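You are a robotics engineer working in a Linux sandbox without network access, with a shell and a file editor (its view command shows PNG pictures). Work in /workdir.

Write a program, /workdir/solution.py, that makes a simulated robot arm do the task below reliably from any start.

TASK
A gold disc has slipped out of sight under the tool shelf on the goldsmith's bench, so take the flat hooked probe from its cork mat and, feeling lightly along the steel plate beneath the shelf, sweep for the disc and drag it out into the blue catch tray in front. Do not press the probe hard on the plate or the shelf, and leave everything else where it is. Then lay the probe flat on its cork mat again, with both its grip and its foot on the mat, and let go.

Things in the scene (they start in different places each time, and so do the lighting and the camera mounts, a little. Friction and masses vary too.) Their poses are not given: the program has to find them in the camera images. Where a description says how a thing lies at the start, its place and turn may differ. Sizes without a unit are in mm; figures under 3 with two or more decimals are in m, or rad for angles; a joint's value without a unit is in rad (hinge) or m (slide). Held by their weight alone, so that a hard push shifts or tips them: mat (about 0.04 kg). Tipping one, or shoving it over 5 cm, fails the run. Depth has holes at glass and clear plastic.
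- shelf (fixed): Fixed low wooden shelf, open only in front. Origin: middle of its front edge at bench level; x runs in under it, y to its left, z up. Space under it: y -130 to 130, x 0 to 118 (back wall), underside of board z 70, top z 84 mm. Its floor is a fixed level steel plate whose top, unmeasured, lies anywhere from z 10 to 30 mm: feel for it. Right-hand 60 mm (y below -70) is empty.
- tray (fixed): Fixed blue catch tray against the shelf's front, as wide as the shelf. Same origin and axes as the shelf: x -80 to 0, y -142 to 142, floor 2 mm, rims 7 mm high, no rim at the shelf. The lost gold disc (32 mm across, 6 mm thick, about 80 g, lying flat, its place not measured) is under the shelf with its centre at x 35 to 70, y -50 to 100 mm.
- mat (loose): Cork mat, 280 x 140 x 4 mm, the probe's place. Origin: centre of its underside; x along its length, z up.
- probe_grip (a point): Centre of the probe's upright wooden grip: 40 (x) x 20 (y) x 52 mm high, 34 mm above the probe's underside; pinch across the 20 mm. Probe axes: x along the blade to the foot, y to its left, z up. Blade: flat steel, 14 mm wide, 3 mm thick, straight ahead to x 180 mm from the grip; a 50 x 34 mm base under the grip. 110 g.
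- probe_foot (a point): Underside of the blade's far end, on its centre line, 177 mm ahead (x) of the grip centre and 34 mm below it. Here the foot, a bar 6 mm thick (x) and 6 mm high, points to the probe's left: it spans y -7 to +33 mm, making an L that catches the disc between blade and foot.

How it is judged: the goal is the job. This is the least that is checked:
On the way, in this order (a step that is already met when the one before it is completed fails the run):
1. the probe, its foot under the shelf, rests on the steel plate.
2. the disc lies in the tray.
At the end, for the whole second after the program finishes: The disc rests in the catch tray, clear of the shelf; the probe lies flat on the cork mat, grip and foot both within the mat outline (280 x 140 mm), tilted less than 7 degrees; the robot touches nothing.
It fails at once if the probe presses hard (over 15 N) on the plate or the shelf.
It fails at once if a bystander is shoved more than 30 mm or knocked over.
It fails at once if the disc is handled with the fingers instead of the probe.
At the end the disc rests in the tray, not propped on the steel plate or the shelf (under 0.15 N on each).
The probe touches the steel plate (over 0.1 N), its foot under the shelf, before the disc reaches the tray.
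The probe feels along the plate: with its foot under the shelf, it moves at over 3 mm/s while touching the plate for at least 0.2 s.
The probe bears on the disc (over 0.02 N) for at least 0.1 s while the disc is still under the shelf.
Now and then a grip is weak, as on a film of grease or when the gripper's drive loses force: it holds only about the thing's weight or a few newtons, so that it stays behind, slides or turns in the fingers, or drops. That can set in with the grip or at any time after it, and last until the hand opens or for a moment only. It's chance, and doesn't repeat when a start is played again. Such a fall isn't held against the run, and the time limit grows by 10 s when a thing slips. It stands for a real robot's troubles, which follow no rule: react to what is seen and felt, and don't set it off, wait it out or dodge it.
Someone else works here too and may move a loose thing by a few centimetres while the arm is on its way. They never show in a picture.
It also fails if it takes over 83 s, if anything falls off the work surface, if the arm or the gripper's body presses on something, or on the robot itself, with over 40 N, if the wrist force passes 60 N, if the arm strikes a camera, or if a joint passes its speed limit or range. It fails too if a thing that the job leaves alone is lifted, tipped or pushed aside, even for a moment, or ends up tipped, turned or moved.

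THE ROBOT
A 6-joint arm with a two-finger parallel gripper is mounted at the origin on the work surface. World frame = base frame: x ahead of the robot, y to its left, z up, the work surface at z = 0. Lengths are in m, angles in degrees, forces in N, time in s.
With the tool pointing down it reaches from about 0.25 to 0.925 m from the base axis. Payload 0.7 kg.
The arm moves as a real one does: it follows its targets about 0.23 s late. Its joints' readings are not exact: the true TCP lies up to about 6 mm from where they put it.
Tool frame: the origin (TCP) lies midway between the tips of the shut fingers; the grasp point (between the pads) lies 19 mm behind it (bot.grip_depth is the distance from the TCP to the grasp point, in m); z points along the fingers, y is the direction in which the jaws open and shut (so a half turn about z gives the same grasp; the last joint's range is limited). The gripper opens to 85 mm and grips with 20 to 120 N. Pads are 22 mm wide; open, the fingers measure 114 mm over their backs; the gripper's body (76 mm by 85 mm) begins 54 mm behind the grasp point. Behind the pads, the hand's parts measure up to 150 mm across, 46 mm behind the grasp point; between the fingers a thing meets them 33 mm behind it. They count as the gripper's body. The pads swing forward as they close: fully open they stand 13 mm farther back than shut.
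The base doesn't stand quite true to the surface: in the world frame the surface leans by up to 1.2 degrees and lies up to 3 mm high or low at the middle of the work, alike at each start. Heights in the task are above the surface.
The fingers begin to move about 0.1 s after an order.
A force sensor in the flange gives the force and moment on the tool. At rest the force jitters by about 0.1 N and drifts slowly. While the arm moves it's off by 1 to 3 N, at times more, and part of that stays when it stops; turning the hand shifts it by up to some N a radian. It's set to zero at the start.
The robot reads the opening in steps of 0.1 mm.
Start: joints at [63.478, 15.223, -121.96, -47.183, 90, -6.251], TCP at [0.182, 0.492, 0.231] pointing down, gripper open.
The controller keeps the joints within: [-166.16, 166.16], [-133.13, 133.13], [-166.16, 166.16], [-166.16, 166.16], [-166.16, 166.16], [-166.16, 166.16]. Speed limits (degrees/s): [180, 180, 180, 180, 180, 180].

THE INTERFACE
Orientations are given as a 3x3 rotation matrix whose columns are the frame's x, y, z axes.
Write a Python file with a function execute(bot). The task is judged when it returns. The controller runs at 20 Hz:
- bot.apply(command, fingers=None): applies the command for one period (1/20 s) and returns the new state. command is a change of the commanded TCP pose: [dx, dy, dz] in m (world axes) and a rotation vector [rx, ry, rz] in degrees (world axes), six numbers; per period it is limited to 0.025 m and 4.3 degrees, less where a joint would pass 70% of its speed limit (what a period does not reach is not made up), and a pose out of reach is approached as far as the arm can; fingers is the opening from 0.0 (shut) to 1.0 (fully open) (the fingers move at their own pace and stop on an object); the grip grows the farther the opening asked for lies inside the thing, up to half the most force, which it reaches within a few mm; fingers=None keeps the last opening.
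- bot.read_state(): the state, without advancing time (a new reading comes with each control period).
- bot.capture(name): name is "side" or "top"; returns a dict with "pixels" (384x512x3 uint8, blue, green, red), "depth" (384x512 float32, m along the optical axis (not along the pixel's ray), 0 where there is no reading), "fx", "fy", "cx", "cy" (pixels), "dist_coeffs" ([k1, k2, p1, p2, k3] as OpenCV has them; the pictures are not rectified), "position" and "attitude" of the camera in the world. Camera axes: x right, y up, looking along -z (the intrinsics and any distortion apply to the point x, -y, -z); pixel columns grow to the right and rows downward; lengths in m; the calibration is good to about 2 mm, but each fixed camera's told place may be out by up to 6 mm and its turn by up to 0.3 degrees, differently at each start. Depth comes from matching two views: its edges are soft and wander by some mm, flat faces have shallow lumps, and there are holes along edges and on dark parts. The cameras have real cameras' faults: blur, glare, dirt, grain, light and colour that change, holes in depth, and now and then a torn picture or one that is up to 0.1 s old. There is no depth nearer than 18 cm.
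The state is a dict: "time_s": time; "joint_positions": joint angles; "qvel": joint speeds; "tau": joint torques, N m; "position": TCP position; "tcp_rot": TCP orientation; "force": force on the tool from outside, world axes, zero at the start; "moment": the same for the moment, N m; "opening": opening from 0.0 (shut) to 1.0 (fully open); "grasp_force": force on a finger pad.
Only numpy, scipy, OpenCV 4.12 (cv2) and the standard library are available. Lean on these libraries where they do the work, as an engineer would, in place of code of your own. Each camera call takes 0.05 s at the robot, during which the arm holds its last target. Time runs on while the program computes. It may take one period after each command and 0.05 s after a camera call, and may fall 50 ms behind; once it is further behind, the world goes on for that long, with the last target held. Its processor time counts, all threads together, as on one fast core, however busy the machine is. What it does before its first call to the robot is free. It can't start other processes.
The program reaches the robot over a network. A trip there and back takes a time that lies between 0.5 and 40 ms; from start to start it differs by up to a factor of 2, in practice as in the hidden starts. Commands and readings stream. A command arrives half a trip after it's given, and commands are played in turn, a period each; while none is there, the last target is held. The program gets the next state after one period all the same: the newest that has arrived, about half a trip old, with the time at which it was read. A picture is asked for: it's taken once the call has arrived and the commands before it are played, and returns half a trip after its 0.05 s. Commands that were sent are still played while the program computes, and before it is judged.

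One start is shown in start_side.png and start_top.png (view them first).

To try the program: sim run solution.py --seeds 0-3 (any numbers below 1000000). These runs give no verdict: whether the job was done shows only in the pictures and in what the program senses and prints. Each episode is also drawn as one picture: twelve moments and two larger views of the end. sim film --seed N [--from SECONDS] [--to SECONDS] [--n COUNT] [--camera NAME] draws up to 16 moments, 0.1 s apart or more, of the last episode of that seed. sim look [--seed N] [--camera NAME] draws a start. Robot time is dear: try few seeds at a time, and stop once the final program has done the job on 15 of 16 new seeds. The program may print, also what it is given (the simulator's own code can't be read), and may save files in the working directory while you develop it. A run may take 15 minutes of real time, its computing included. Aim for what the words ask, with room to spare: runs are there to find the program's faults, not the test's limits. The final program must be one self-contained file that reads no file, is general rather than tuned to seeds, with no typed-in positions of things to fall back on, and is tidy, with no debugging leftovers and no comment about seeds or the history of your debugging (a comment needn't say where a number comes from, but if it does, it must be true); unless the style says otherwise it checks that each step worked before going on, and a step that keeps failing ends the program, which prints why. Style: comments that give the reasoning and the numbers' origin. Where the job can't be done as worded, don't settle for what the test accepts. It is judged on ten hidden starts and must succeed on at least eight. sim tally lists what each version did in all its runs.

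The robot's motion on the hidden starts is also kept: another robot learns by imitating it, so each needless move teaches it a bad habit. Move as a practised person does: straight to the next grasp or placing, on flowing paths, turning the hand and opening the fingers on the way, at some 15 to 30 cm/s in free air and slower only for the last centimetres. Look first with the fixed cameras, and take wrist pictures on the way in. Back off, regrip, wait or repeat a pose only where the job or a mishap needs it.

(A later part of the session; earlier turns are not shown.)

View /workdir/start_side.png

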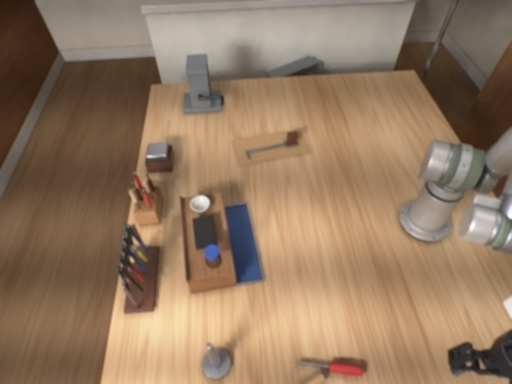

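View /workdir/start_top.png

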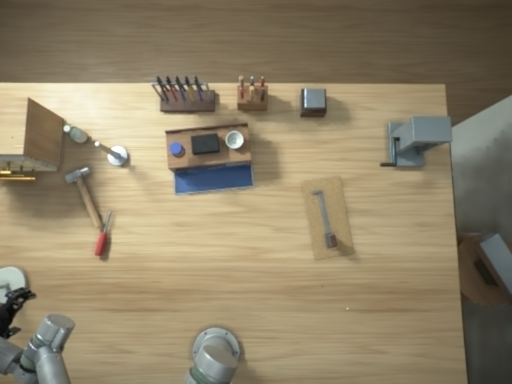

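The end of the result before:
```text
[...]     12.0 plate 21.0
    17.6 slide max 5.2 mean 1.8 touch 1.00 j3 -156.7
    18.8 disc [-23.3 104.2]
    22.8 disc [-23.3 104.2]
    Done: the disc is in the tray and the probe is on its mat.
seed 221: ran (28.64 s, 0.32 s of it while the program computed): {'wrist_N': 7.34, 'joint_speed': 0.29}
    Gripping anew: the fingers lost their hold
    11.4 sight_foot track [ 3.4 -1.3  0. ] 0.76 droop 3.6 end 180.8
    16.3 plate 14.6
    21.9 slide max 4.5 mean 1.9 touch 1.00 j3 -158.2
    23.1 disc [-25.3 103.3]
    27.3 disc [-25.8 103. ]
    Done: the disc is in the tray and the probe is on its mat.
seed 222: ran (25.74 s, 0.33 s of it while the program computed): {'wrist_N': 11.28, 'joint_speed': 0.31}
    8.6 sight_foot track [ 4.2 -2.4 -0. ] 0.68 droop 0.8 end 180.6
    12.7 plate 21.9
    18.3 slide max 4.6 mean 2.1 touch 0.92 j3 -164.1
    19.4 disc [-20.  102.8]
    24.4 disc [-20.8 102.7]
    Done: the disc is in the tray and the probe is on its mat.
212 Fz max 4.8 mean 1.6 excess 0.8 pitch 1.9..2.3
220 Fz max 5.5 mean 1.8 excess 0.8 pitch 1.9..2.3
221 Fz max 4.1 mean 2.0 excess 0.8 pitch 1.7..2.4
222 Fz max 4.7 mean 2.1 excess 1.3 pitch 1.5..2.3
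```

```bash
cd /workdir; awk 'length>120' solution.py; sim run solution.py --seeds 300-315 > fin.txt; grep -v -e printed: -e drawn fin.txt | sed 's/(forces.*limit)//'; python3 - <<'E'
import cv2,numpy as np,re
T=[cv2.imread(f)[800:1030,110:490] for f in re.findall(r'picture: (\S+)',open('fin.txt').read())]
cv2.imwrite('b.png',cv2.resize(np.vstack([np.hstack(T[i:i+4]) for i in range(0,16,4)]),None,fx=1.2,fy=1.2))
E
sim tally | tail -25; sed -n '56,400p' solution.py
```

View /workdir/b.png

```text
seed 300: ran (25.1 s, 0.33 s of it while the program computed)
  peaks : {'wrist_N': 6.11, 'joint_speed': 0.3}
    Done: the disc is in the tray and the probe is on its mat.
seed 301: ran (29.47 s, 0.4 s of it while the program computed)
  peaks : {'wrist_N': 10.35, 'joint_speed': 0.28}
    Gripping anew: the fingers lost their hold
    Done: the disc is in the tray and the probe is on its mat.
seed 302: ran (43.42 s, 0.68 s of it while the program computed)
  peaks : {'wrist_N': 7.72, 'joint_speed': 0.29}
    Gripping anew: the fingers lost their hold
    Gripping anew: the probe has turned in the fingers
    Gripping anew: the probe met something on the way in
    Done: the disc is in the tray and the probe is on its mat.
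seed 303: ran (31.92 s, 0.39 s of it while the program computed)
  peaks : {'wrist_N': 8.71, 'joint_speed': 0.33}
    Gripping anew: the fingers lost their hold
    Done: the disc is in the tray and the probe is on its mat.
seed 304: ran (26.15 s, 0.23 s of it while the program computed)
  peaks : {'wrist_N': 10.25, 'joint_speed': 0.3}
    Done: the disc is in the tray and the probe is on its mat.
seed 305: ran (37.56 s, 0.53 s of it while the program computed)
  peaks : {'wrist_N': 8.76, 'joint_speed': 0.35}
    Gripping anew: the fingers lost their hold
    Gripping anew: the probe has turned in the fingers
    Done: the disc is in the tray and the probe is on its mat.
seed 306: ran (22.51 s, 0.29 s of it while the program computed)
  peaks : {'wrist_N': 8.7, 'joint_speed': 0.27}
    Done: the disc is in the tray and the probe is on its mat.
seed 307: ran (25.41 s, 0.34 s of it while the program computed)
  peaks : {'wrist_N': 9.61, 'joint_speed': 0.31}
    Done: the disc is in the tray and the probe is on its mat.
seed 308: ran (25.44 s, 0.33 s of it while the program computed)
  peaks : {'wrist_N': 7.46, 'joint_speed': 0.31}
    Done: the disc is in the tray and the probe is on its mat.
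seed 309: ran (24.25 s, 0.28 s of it while the program computed)
  peaks : {'wrist_N': 10.46, 'joint_speed': 0.26}
    Done: the disc is in the tray and the probe is on its mat.
seed 310: ran (26.19 s, 0.28 s of it while the program computed)
  peaks : {'wrist_N': 9.31, 'joint_speed': 0.24}
    Done: the disc is in the tray and the probe is on its mat.
seed 311: ran (23.94 s, 0.23 s of it while the program computed)
  peaks : {'wrist_N': 11.48, 'joint_speed': 0.29}
    Done: the disc is in the tray and the probe is on its mat.
seed 312: ran (23.37 s, 0.25 s of it while the program computed)
  peaks : {'wrist_N': 10.76, 'joint_speed': 0.25}
    Done: the disc is in the tray and the probe is on its mat.
seed 313: ran (26.36 s, 0.29 s of it while the program computed)
  peaks : {'wrist_N': 7.93, 'joint_speed': 0.31}
    Done: the disc is in the tray and the probe is on its mat.
seed 314: ran (26.22 s, 0.29 s of it while the program computed)
  peaks : {'wrist_N': 9.16, 'joint_speed': 0.3}
    Done: the disc is in the tray and the probe is on its mat.
seed 315: ran (25.92 s, 0.35 s of it while the program computed)
  peaks : {'wrist_N': 9.46, 'joint_speed': 0.23}
    Done: the disc is in the tray and the probe is on its mat.
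16 run
versions 1-3: 12 runs
version 4, dev.py: 1 runs, on seeds 0; peak wrist force 7 N, highest fall 0 mm, largest shift of a thing to be left alone 0 mm
version 5, dev.py: 6 runs, on seeds 0-5; peak wrist force 11 N, highest fall 3 mm, largest shift of a thing to be left alone 0 mm
version 6, grab.py: 20 runs, on seeds 8-27; peak wrist force 0 N, highest fall 0 mm, largest shift of a thing to be left alone 0 mm
version 7, dev.py: 6 runs, on seeds 9-14; peak wrist force 15 N, highest fall 5 mm, largest shift of a thing to be left alone 0 mm
version 8, dev.py: 4 runs, on seeds 9-12; peak wrist force 13 N, highest fall 26 mm, largest shift of a thing to be left alone 0 mm
version 9, dev.py: 4 runs, on seeds 0-1,9-10; peak wrist force 27 N, highest fall 24 mm, largest shift of a thing to be left alone 0 mm
version 10, dev.py: 8 runs, on seeds 100-107; peak wrist force 12 N, highest fall 4 mm, largest shift of a thing to be left alone 0 mm
version 11, solution.py: 16 runs, on seeds 200-215; peak wrist force 12 N, highest fall 11 mm, largest shift of a thing to be left alone 0 mm
version 12, dev.py: 1 runs, on seeds 212; peak wrist force 67 N, highest fall 3 mm, largest shift of a thing to be left alone 73 mm
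version 13, dev.py: 1 runs, on seeds 212; peak wrist force 9 N, highest fall 5 mm, largest shift of a thing to be left alone 0 mm
version 14, dev.py: 4 runs, on seeds 212,220-222; peak wrist force 11 N, highest fall 6 mm, largest shift of a thing to be left alone 0 mm
version 15, solution.py as it stands: 16 runs, on seeds 300-315; peak wrist force 12 N, highest fall 14 mm, largest shift of a thing to be left alone 0 mm

# ---------------------------------------------------------------- geometry

def matrices(six):
    six = np.asarray(six, float)
    out = np.zeros(six.shape[:-1] + (4, 4))
    out[..., :3, :3] = Rotation.from_euler("ZYX", six[..., 3:], degrees=True).as_matrix()
    out[..., :3, 3] = six[..., :3]
    out[..., 3, 3] = 1
    return out


def pose(x=0, y=0, z=0, yaw=0, pitch=0, roll=0):
    return matrices([x, y, z, yaw, pitch, roll])


FOOT = pose(x=FOOT_X)  # in the probe's frame
ON_MAT = pose(-0.0775, -0.005, MAT_TOP)  # the probe, -25 to 180 mm long, centred in the mat's frame


def numbers(frame):
    return np.r_[frame[:3, 3], Rotation.from_matrix(frame[:3, :3]).as_euler("ZYX", degrees=True)]


def transform(frames, points):
    return np.asarray(points) @ np.swapaxes(frames[..., :3, :3], -1, -2) + frames[..., None, :3, 3]


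def within(frame, other):
    """The six numbers of `other` in the axes of `frame`."""
    return numbers(np.linalg.solve(frame, other))


def best_pose(score, guess, spans, steps):
    """Search a grid of +-spans about `guess` (in its own axes), then polish the best pose."""
    steps = np.asarray(steps, float)
    free = np.asarray(spans) > 0
    counts = np.round(np.asarray(spans)[free] / steps[free])

    def frames(cells):
        six = np.zeros((len(cells), 6))
        six[:, free] = cells * steps[free]
        return guess @ matrices(six)

    grid = np.stack(np.meshgrid(*[np.arange(-n, n + 1) for n in counts]), -1).reshape(-1, len(counts))
    start = grid[np.argmax(score(frames(grid)))]
    simplex = np.vstack([start, start + 0.6 * np.eye(len(start))])
    result = optimize.minimize(lambda cell: -score(frames(cell[None]))[0], start, method="Nelder-Mead",
                               bounds=optimize.Bounds(-counts - 0.6, counts + 0.6),
                               options={"initial_simplex": simplex, "xatol": 0.05, "maxfev": 120})
    return frames(result.x[None])[0], -result.fun


# ---------------------------------------------------------------- seeing

class View:
    """What one camera shows: the median of a few shots, which drops grain and torn pictures."""

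    rays = {}  # every pixel's ray, worked out once for each lens

    def __init__(self, shots, to_bench=np.eye(4)):
        shot = shots[0]
        self.shots = shots
        self.intrinsics = np.array([[shot["fx"], 0, shot["cx"]], [0, shot["fy"], shot["cy"]], [0, 0, 1]])
        self.distortion = np.asarray(shot["dist_coeffs"], float)
        told = pose(*shot["position"])
        told[:3, :3] = np.asarray(shot["attitude"]) * [1, -1, -1]  # OpenCV's camera axes
        self.frame = to_bench @ told
        pixels = median([s["pixels"] for s in shots]).astype(np.float32)
        # Brightness, blue against red, green against both. Colour counts more: shadows keep it.
        mix = np.array([[1 / 3, 1 / 3, 1 / 3], [1.5, 0, -1.5], [-1, 2, -1]])
        self.colour = cv2.GaussianBlur(cv2.transform(pixels, mix / np.median(pixels[::8, ::8])), (0, 0), 0.6)

    def sample(self, points, image=None):
        """Colours, or another image's values, at (n, m, 3) points. These lenses distort only radially."""
        image = self.colour if image is None else image
        local = ((points - self.frame[:3, 3]) @ self.frame[:3, :3]).astype(np.float32)
        x, y = local[..., 0] / local[..., 2], local[..., 1] / local[..., 2]
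        k1, k2, _, _, k3 = self.distortion.tolist()
        (fx, _, cx), (_, fy, cy), _ = self.intrinsics.tolist()
        r2 = x * x + y * y
        gain = 1 + r2 * (k1 + r2 * (k2 + r2 * k3))
        return cv2.remap(image, fx * gain * x + cx, fy * gain * y + cy, cv2.INTER_LINEAR,
                         borderMode=cv2.BORDER_REPLICATE)

    def cloud(self):
        """The point that each pixel shows, NaN where there is no depth."""
        depth = median([s["depth"] for s in self.shots])
        lens = self.intrinsics.tobytes()
        if lens not in self.rays:
            pixels = np.dstack(np.indices(depth.shape, np.float32)[::-1])
            ideal = cv2.undistortPoints(pixels.reshape(-1, 1, 2), self.intrinsics, self.distortion)
            self.rays[lens] = np.dstack([ideal.reshape(pixels.shape), np.ones_like(depth)])
        return cv2.transform(self.rays[lens] * np.where(depth > 0, depth, np.nan)[..., None], self.frame[:3])


def median(images):
    """Median of one or three images."""
    if len(images) == 1:
        return images[0]
    a, b, c = images
    return np.maximum(np.minimum(a, b), np.minimum(np.maximum(a, b), c))


def in_reach(points):
    radius = np.hypot(points[..., 0], points[..., 1])
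    return (points[..., 0] > 0) & (radius > 0.2) & (radius < 0.925)


def surface_frame(view):
    """The frame of the work surface as this camera sees it."""
    points = view.cloud()[::3, ::3].reshape(-1, 3).astype(float)
    points = points[in_reach(points) & (np.abs(points[:, 2]) < 0.035)]
    design = np.c_[points[:, :2], np.ones(len(points))]
    keep = np.ones(len(points), bool)
    for tolerance in (0.010, 0.005, 0.004, 0.004):
        plane = np.linalg.lstsq(design[keep], points[keep, 2], rcond=None)[0]
        keep = np.abs(design @ plane - points[:, 2]) < tolerance
    return pose(z=plane[2], pitch=-np.degrees(plane[0]), roll=np.degrees(plane[1]))


def outline_steps(view, image, corners, reach):
    """A function that gives, for many poses of an anticlockwise outline, the image's step into it,
    taken `reach` to either side and averaged over 70 mm stretches so that wood grain cancels."""
    inner, outer = [], []
    for a, b in zip(np.array(corners[:-1]), np.array(corners[1:])):
        length = np.linalg.norm(b - a)
        line = a + np.linspace(0.06, 0.94, 6 * round(length / 0.07))[:, None] * (b - a)
        outward = reach * np.cross(b - a, [0, 0, 1]) / length
        inner.append(line - outward)
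        outer.append(line + outward)
    points = np.vstack(inner + outer)

    def steps(frames):
        values = view.sample(transform(frames, points), image).reshape(len(frames), 2, len(points) // 12, 6, -1)
        return np.nansum(values[:, 0] - values[:, 1], axis=2) / 6
    return steps


def blade_score(view, first, last=0.168, foot=True):
    """Scores probe poses by how far blade and foot differ from what lies on both sides of them.
    That holds for bright or dark steel, and over cork, wood or the tray. Any blade that runs on
    beyond the foot counts against a pose, so a rim or a scratch cannot pass for the foot."""
    line = np.linspace([first, 0, 0.003], [last, 0, 0.003], 12)
    across, weights = 12 * [[0, 0.0125, 0]], np.full(12, 1 / 12)
    if foot:
        line = np.vstack([line, np.linspace([FOOT_X, 0.013, 0.005], [FOOT_X, 0.030, 0.005], 4),
                          np.linspace([0.188, 0, 0.003], [0.196, 0, 0.003], 3)])
        across += 4 * [[0.009, 0, 0]] + 3 * [[0, 0.0125, 0]]
        weights = np.r_[np.ones(16), -np.ones(3)] / 16
    points = np.vstack([line + share * np.array(across) for share in (-1, -0.28, 0.28, 1)])

    def score(frames):
        right, right_half, left_half, left = np.split(view.sample(transform(frames, points)), 4, axis=1)
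        middle = (right_half + left_half) / 2
        ridge = np.einsum("ijk,ijk->ij", middle - left, middle - right)
        return np.maximum(ridge, 0) ** 0.25 @ weights  # the root keeps a glint from winning
    return score


def find_shelf(view):
    """The shelf's frame, from the tray: the largest blue patch at bench level."""
    cloud = view.cloud()
    level = in_reach(cloud) & (np.abs(cloud[..., 2]) < 0.02)
    labels, count = ndimage.label(level & (view.colour[..., 1] > 0.15))
    if count == 0:
        raise Failure("no blue tray in sight")
    patch = cloud[labels == 1 + np.argmax(np.bincount(labels.ravel())[1:])]
    centre, size, angle = cv2.minAreaRect(np.ascontiguousarray(patch[:, :2]))
    angle += 90 * (size[0] > size[1])
    high = cloud[np.abs(cloud[..., 2] - 0.084) < 0.01]  # at the height of the shelf's top

    def board_points(frame):
        return np.sum(np.linalg.norm(high - transform(frame, [[0.06, 0, 0.084]]), axis=1) < 0.1)

    guess = max((pose(*centre, yaw=angle + turn) @ pose(x=TRAY_DEPTH / 2) for turn in (0, 180)), key=board_points)
    x, y, z = -TRAY_DEPTH, TRAY_HALF_WIDTH, 0.7 * TRAY_RIM
    rim = outline_steps(view, view.colour, [(0, y, z), (x, y, z), (x, -y, z), (0, -y, z)], 0.004)
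    return best_pose(lambda frames: np.arcsinh(rim(frames)[..., 1]).mean(1),
                     guess, [0.016, 0.028, 0, 4, 0, 0], [0.004, 0.004, 1, 2, 1, 1])[0]


def find_mat(view, guess):
    """The mat's frame, within some centimetres of a guess. Cork can look much like the bench and is
    only 4 mm thick, so two faint cues are added: a colour step that is alike all round, and height."""
    height = view.cloud()[..., 2]
    covered = ndimage.maximum_filter(~(height < 0.015), 5)
    x, y = MAT_LENGTH / 2, MAT_WIDTH / 2
    corners = [(a * x, b * y, MAT_TOP) for a, b in ((1, 1), (-1, 1), (-1, -1), (1, -1), (1, 1))]
    tint = outline_steps(view, np.where(covered[..., None], np.nan, view.colour), corners, 0.005)
    rise = outline_steps(view, cv2.GaussianBlur(np.where(covered, np.nan, height), (5, 5), 2), corners, 0.011)

    def score(frames):
        step = tint(frames)
        step /= 0.06 + np.linalg.norm(step, axis=-1, keepdims=True)  # a strong stray edge counts no more
        return np.linalg.norm(step.mean(1), axis=-1) + 0.6 * rise(frames).mean((1, 2)) / MAT_TOP

    return best_pose(score, guess, [0.049, 0.049, 0, 12, 0, 0], [0.007, 0.007, 1, 4, 1, 1])[0]


def grip_candidates(cloud):
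    """Tops of things that are about as big and as high as the probe's grip.
    Blur makes so small a top read about 5 mm low, which is added back."""
    labels, _ = ndimage.label(in_reach(cloud) & (cloud[..., 2] > 0.035))
    for index, box in enumerate(ndimage.find_objects(labels), 1):
        points = cloud[box][labels[box] == index]
        if len(points) > 20 and np.ptp(points[:, :2], axis=0).max() < 0.075:
            height = np.percentile(points[:, 2], 90)
            if 0.045 < height < 0.095:
                yield np.r_[points[points[:, 2] > height - 0.012, :2].mean(0), height + 0.005]


def blade_points(cloud, probe):
    """Depth points along the blade, with room for depth's wandering edges, as (distance from the grip, height)."""
    x, y, z, yaw = numbers(probe)[:4]
    near = (np.abs(cloud[..., 0] - x) < 0.22) & (np.abs(cloud[..., 1] - y) < 0.22) & (cloud[..., 2] < z + 0.04)
    local = transform(np.linalg.inv(pose(x, y, 0, yaw)), cloud[near])
    return local[np.abs(local[:, 1]) < 0.014][:, [0, 2]].T


def blade_heights(cloud, probe, first, last=0.168):
    """Rows of (distance from the grip, height of the blade's underside), a row for each 15 mm.
    Depth blurs the narrow blade into the bench: its highest points read about 13 % low."""
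    along, height = blade_points(cloud, probe)
    stretches = [(s, height[np.abs(along - s) < 0.0075]) for s in np.arange(first, last, 0.015)]
    return np.array([(s, np.percentile(h, 87) / 0.87 - 0.003) for s, h in stretches if len(h) > 9]).reshape(-1, 2)


def blade_droop(cloud, probe):
    """How far the blade's outer half hangs below where it should be."""
    along, seen = blade_heights(cloud, probe, 0.105).T
    return np.median(probe[2, 3] + along * probe[2, 0] - seen) if len(along) else np.inf


def blade_end(cloud, probe):
    """Where depth says a raised blade ends, from the grip: the first gap of 8 mm in it."""
    along, height = blade_points(cloud, probe)
    along = np.r_[0.15, np.sort(along[(along > 0.15) & (height > 0.55 * (probe @ FOOT)[2, 3])]), np.inf]
    return along[np.argmax(np.diff(along) > 0.008)]


def open_length(probe, shelf):
    """How far from the grip the blade is in plain view before it passes under the shelf (inf: it does not)."""
    along = np.arange(0, 0.19, 0.005)
    local = transform(np.linalg.solve(shelf, probe), np.outer(along, [1, 0, 0]))
    hidden = (np.abs(local[:, 0] - 0.06) < 0.068) & (np.abs(local[:, 1]) < TRAY_HALF_WIDTH)
    return along[hidden].min(initial=np.inf)


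def find_probe(view, shelf, near=None):
    """The probe, wherever it lies upright, or None: a free-standing grip with a blade leading from it.
    With `near`, it must lie within 0.2 m and 60 degrees of that pose, and the arm above is ignored."""
    cloud = view.cloud()
    if near is not None:
        cloud[cloud[..., 2] > 0.11] = np.nan
    raised = cloud[cloud[..., 2] > 0.04]
    probe, best = None, 1.2 * BLADE_SEEN  # a wide search meets more lookalikes
    for x, y, top in grip_candidates(cloud):
        grip = pose(x, y, max(top - GRIP_TOP, MAT_TOP), numbers(shelf)[3])
        last = np.clip(open_length(grip, shelf), 0.061, 0.168)
        frame, _ = best_pose(blade_score(view, 0.04, last, foot=False), grip, [0, 0, 0, 180, 0, 0], np.ones(6))
        along, across, _ = transform(np.linalg.inv(frame), raised).T
        clutter = (along > -0.06) & (along < last - 0.01) & (np.abs(across) < 0.06) & (np.hypot(along, across) > 0.04)
        heights = blade_heights(cloud, frame, 0.045, last)
        if clutter.sum() > 10 or len(heights) == 0 or open_length(frame, shelf) < 0.03:
            continue
        if near is not None and (np.linalg.norm(near[:2, 3] - (x, y)) > 0.2 or abs(within(near, frame)[3]) > 60):
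            continue
        slope, base = np.polyfit(*np.vstack([heights] + 2 * [(0, top - GRIP_TOP)]).T, 1)
        whole = open_length(frame, shelf) == np.inf
        frame, contrast = best_pose(blade_score(view, 0.04, last, foot=whole), frame,
                                    [0.009 * whole, 0.006 * whole, 0, 3, 0, 0], [0.003, 0.003, 1, 1, 1, 1])
        if contrast > best and -0.005 < base < (0.013 if whole else 0.025):
            x, y, _, yaw = numbers(frame)[:4]
            # With the foot hidden the place is that of the grip's top, which leans back as the blade rises.
            probe = pose(x, y, base, yaw, -np.degrees(np.arctan(slope))) @ pose(x=0 if whole else GRIP_TOP * slope)
            best = contrast
    return probe


def track_probe(view, guess, along, across, turn=0):
    """The probe near a guess, from the part that the hand does not hide; None if it is not there."""
    score = blade_score(view, 0.07)
    middle = pose(x=0.14)
    back = np.linalg.inv(middle)
    frame, contrast = best_pose(lambda frames: score(frames @ back), guess @ middle,
                                [along, across, 0, turn, 0, 0], [0.004, 0.004, 1, 4, 1, 1])
    return frame @ back if contrast > BLADE_SEEN else None


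def find_disc(view, empty, shelf, probe):
    """The disc's centre in the shelf's frame, or None: a round patch of tray that is no longer blue."""
    x, y = np.meshgrid(np.arange(-TRAY_DEPTH, 0.02, 0.002), np.arange(-0.14, 0.14, 0.002), indexing="ij")
    points = transform(shelf, np.dstack([x, y, np.full_like(x, TRAY_FLOOR + DISC_THICKNESS)]))
    faded = empty.sample(points)[..., 1] - view.sample(points)[..., 1]
    faded -= np.median(faded, axis=1, keepdims=True)  # the light changes
    across = transform(np.linalg.inv(probe), points)[..., 1]
    faded[(across > -0.025) & (across < 0.05)] = 0  # the strip that blade and foot may cover
    round_patch = cv2.getStructuringElement(cv2.MORPH_ELLIPSE, (11, 11))  # 22 mm, which fits into the disc
    faded = cv2.morphologyEx(faded, cv2.MORPH_OPEN, round_patch, borderValue=0)
    if faded.max() < DISC_SEEN:
        return None
    labels, _ = ndimage.label(faded > 0.7 * faded.max())
    disc = labels == labels.flat[np.argmax(faded)]
    return np.array([x[disc].mean(), y[disc].mean()])


# ---------------------------------------------------------------- moving

def elbow_room(hand):
    """How far a downward hand (world frame) is from where the elbow folds to its stop.
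    The link lengths are fitted to the robot's joint and TCP readings; with the elbow 1.5 degrees
    off its stop, the fourth joint is 0.16 m from the shoulder."""
    x, y, z = transform(hand, [[0, 0, 0.197]])[0]
    lean = hand[:2, 2] @ (x, y) / np.hypot(x, y)
    return np.hypot(np.sqrt(x * x + y * y - 0.057 ** 2) - 0.167, z + 0.167 * lean - 0.255) - 0.16


class Arm:
    """Steers a tool point on straight legs; a 0.4 s running mean rounds corners, starts and stops.
    The hand frame is at the grasp point, with z up and y along the jaws' travel."""

    BLEND = np.hanning(10)[1:-1] / np.hanning(10).sum()

    def __init__(self, bot, bench):
        self.bot, self.bench = bot, bench
        self.tcp = pose(z=-bot.grip_depth, roll=180)
        self.state = bot.read_state()
        self.loads = deque(maxlen=6)
        self.target = self.hand
        self.fingers = None
        self.holding = False
        self.set_tool(np.eye(4))

    @property
    def hand(self):
        tcp = pose(*self.state["position"])
        tcp[:3, :3] = self.state["tcp_rot"]
        return np.linalg.solve(self.bench, tcp) @ np.linalg.inv(self.tcp)

    @property
    def point(self):
        return self.hand @ self.tool

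    @property
```

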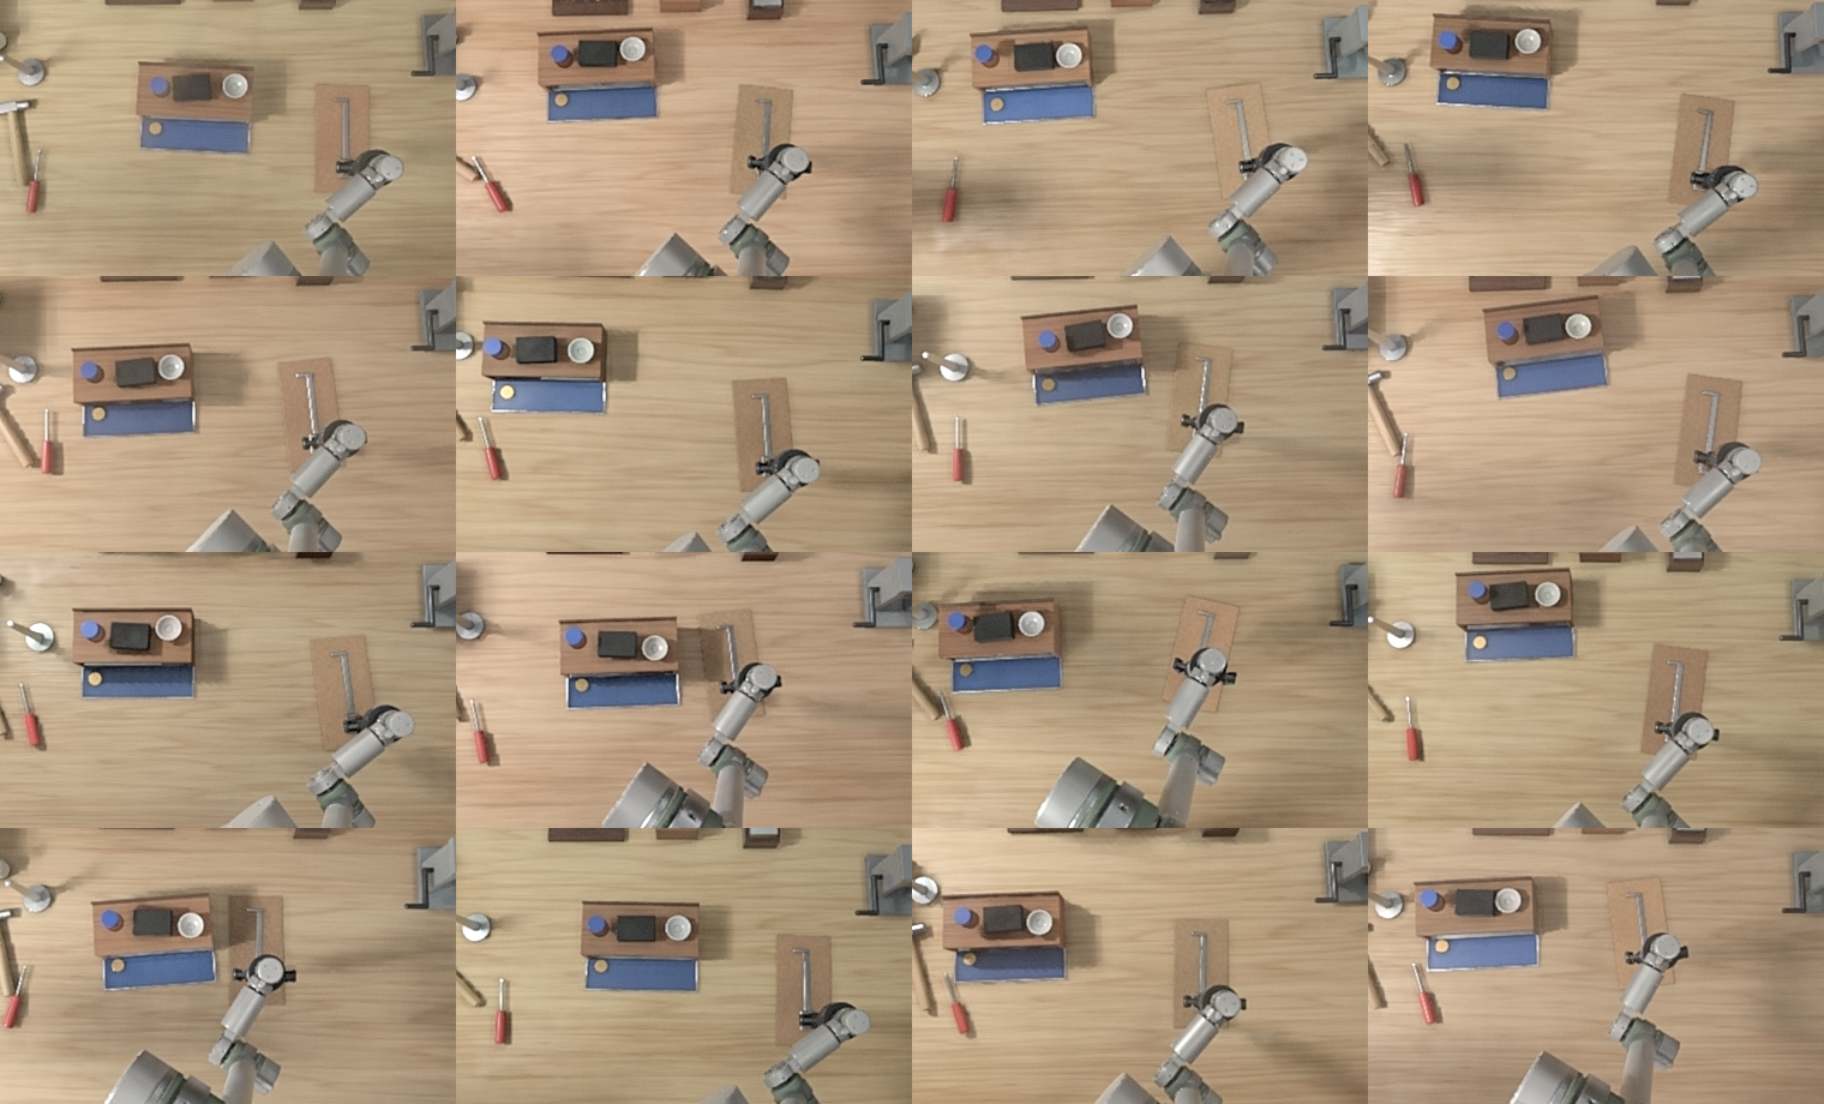

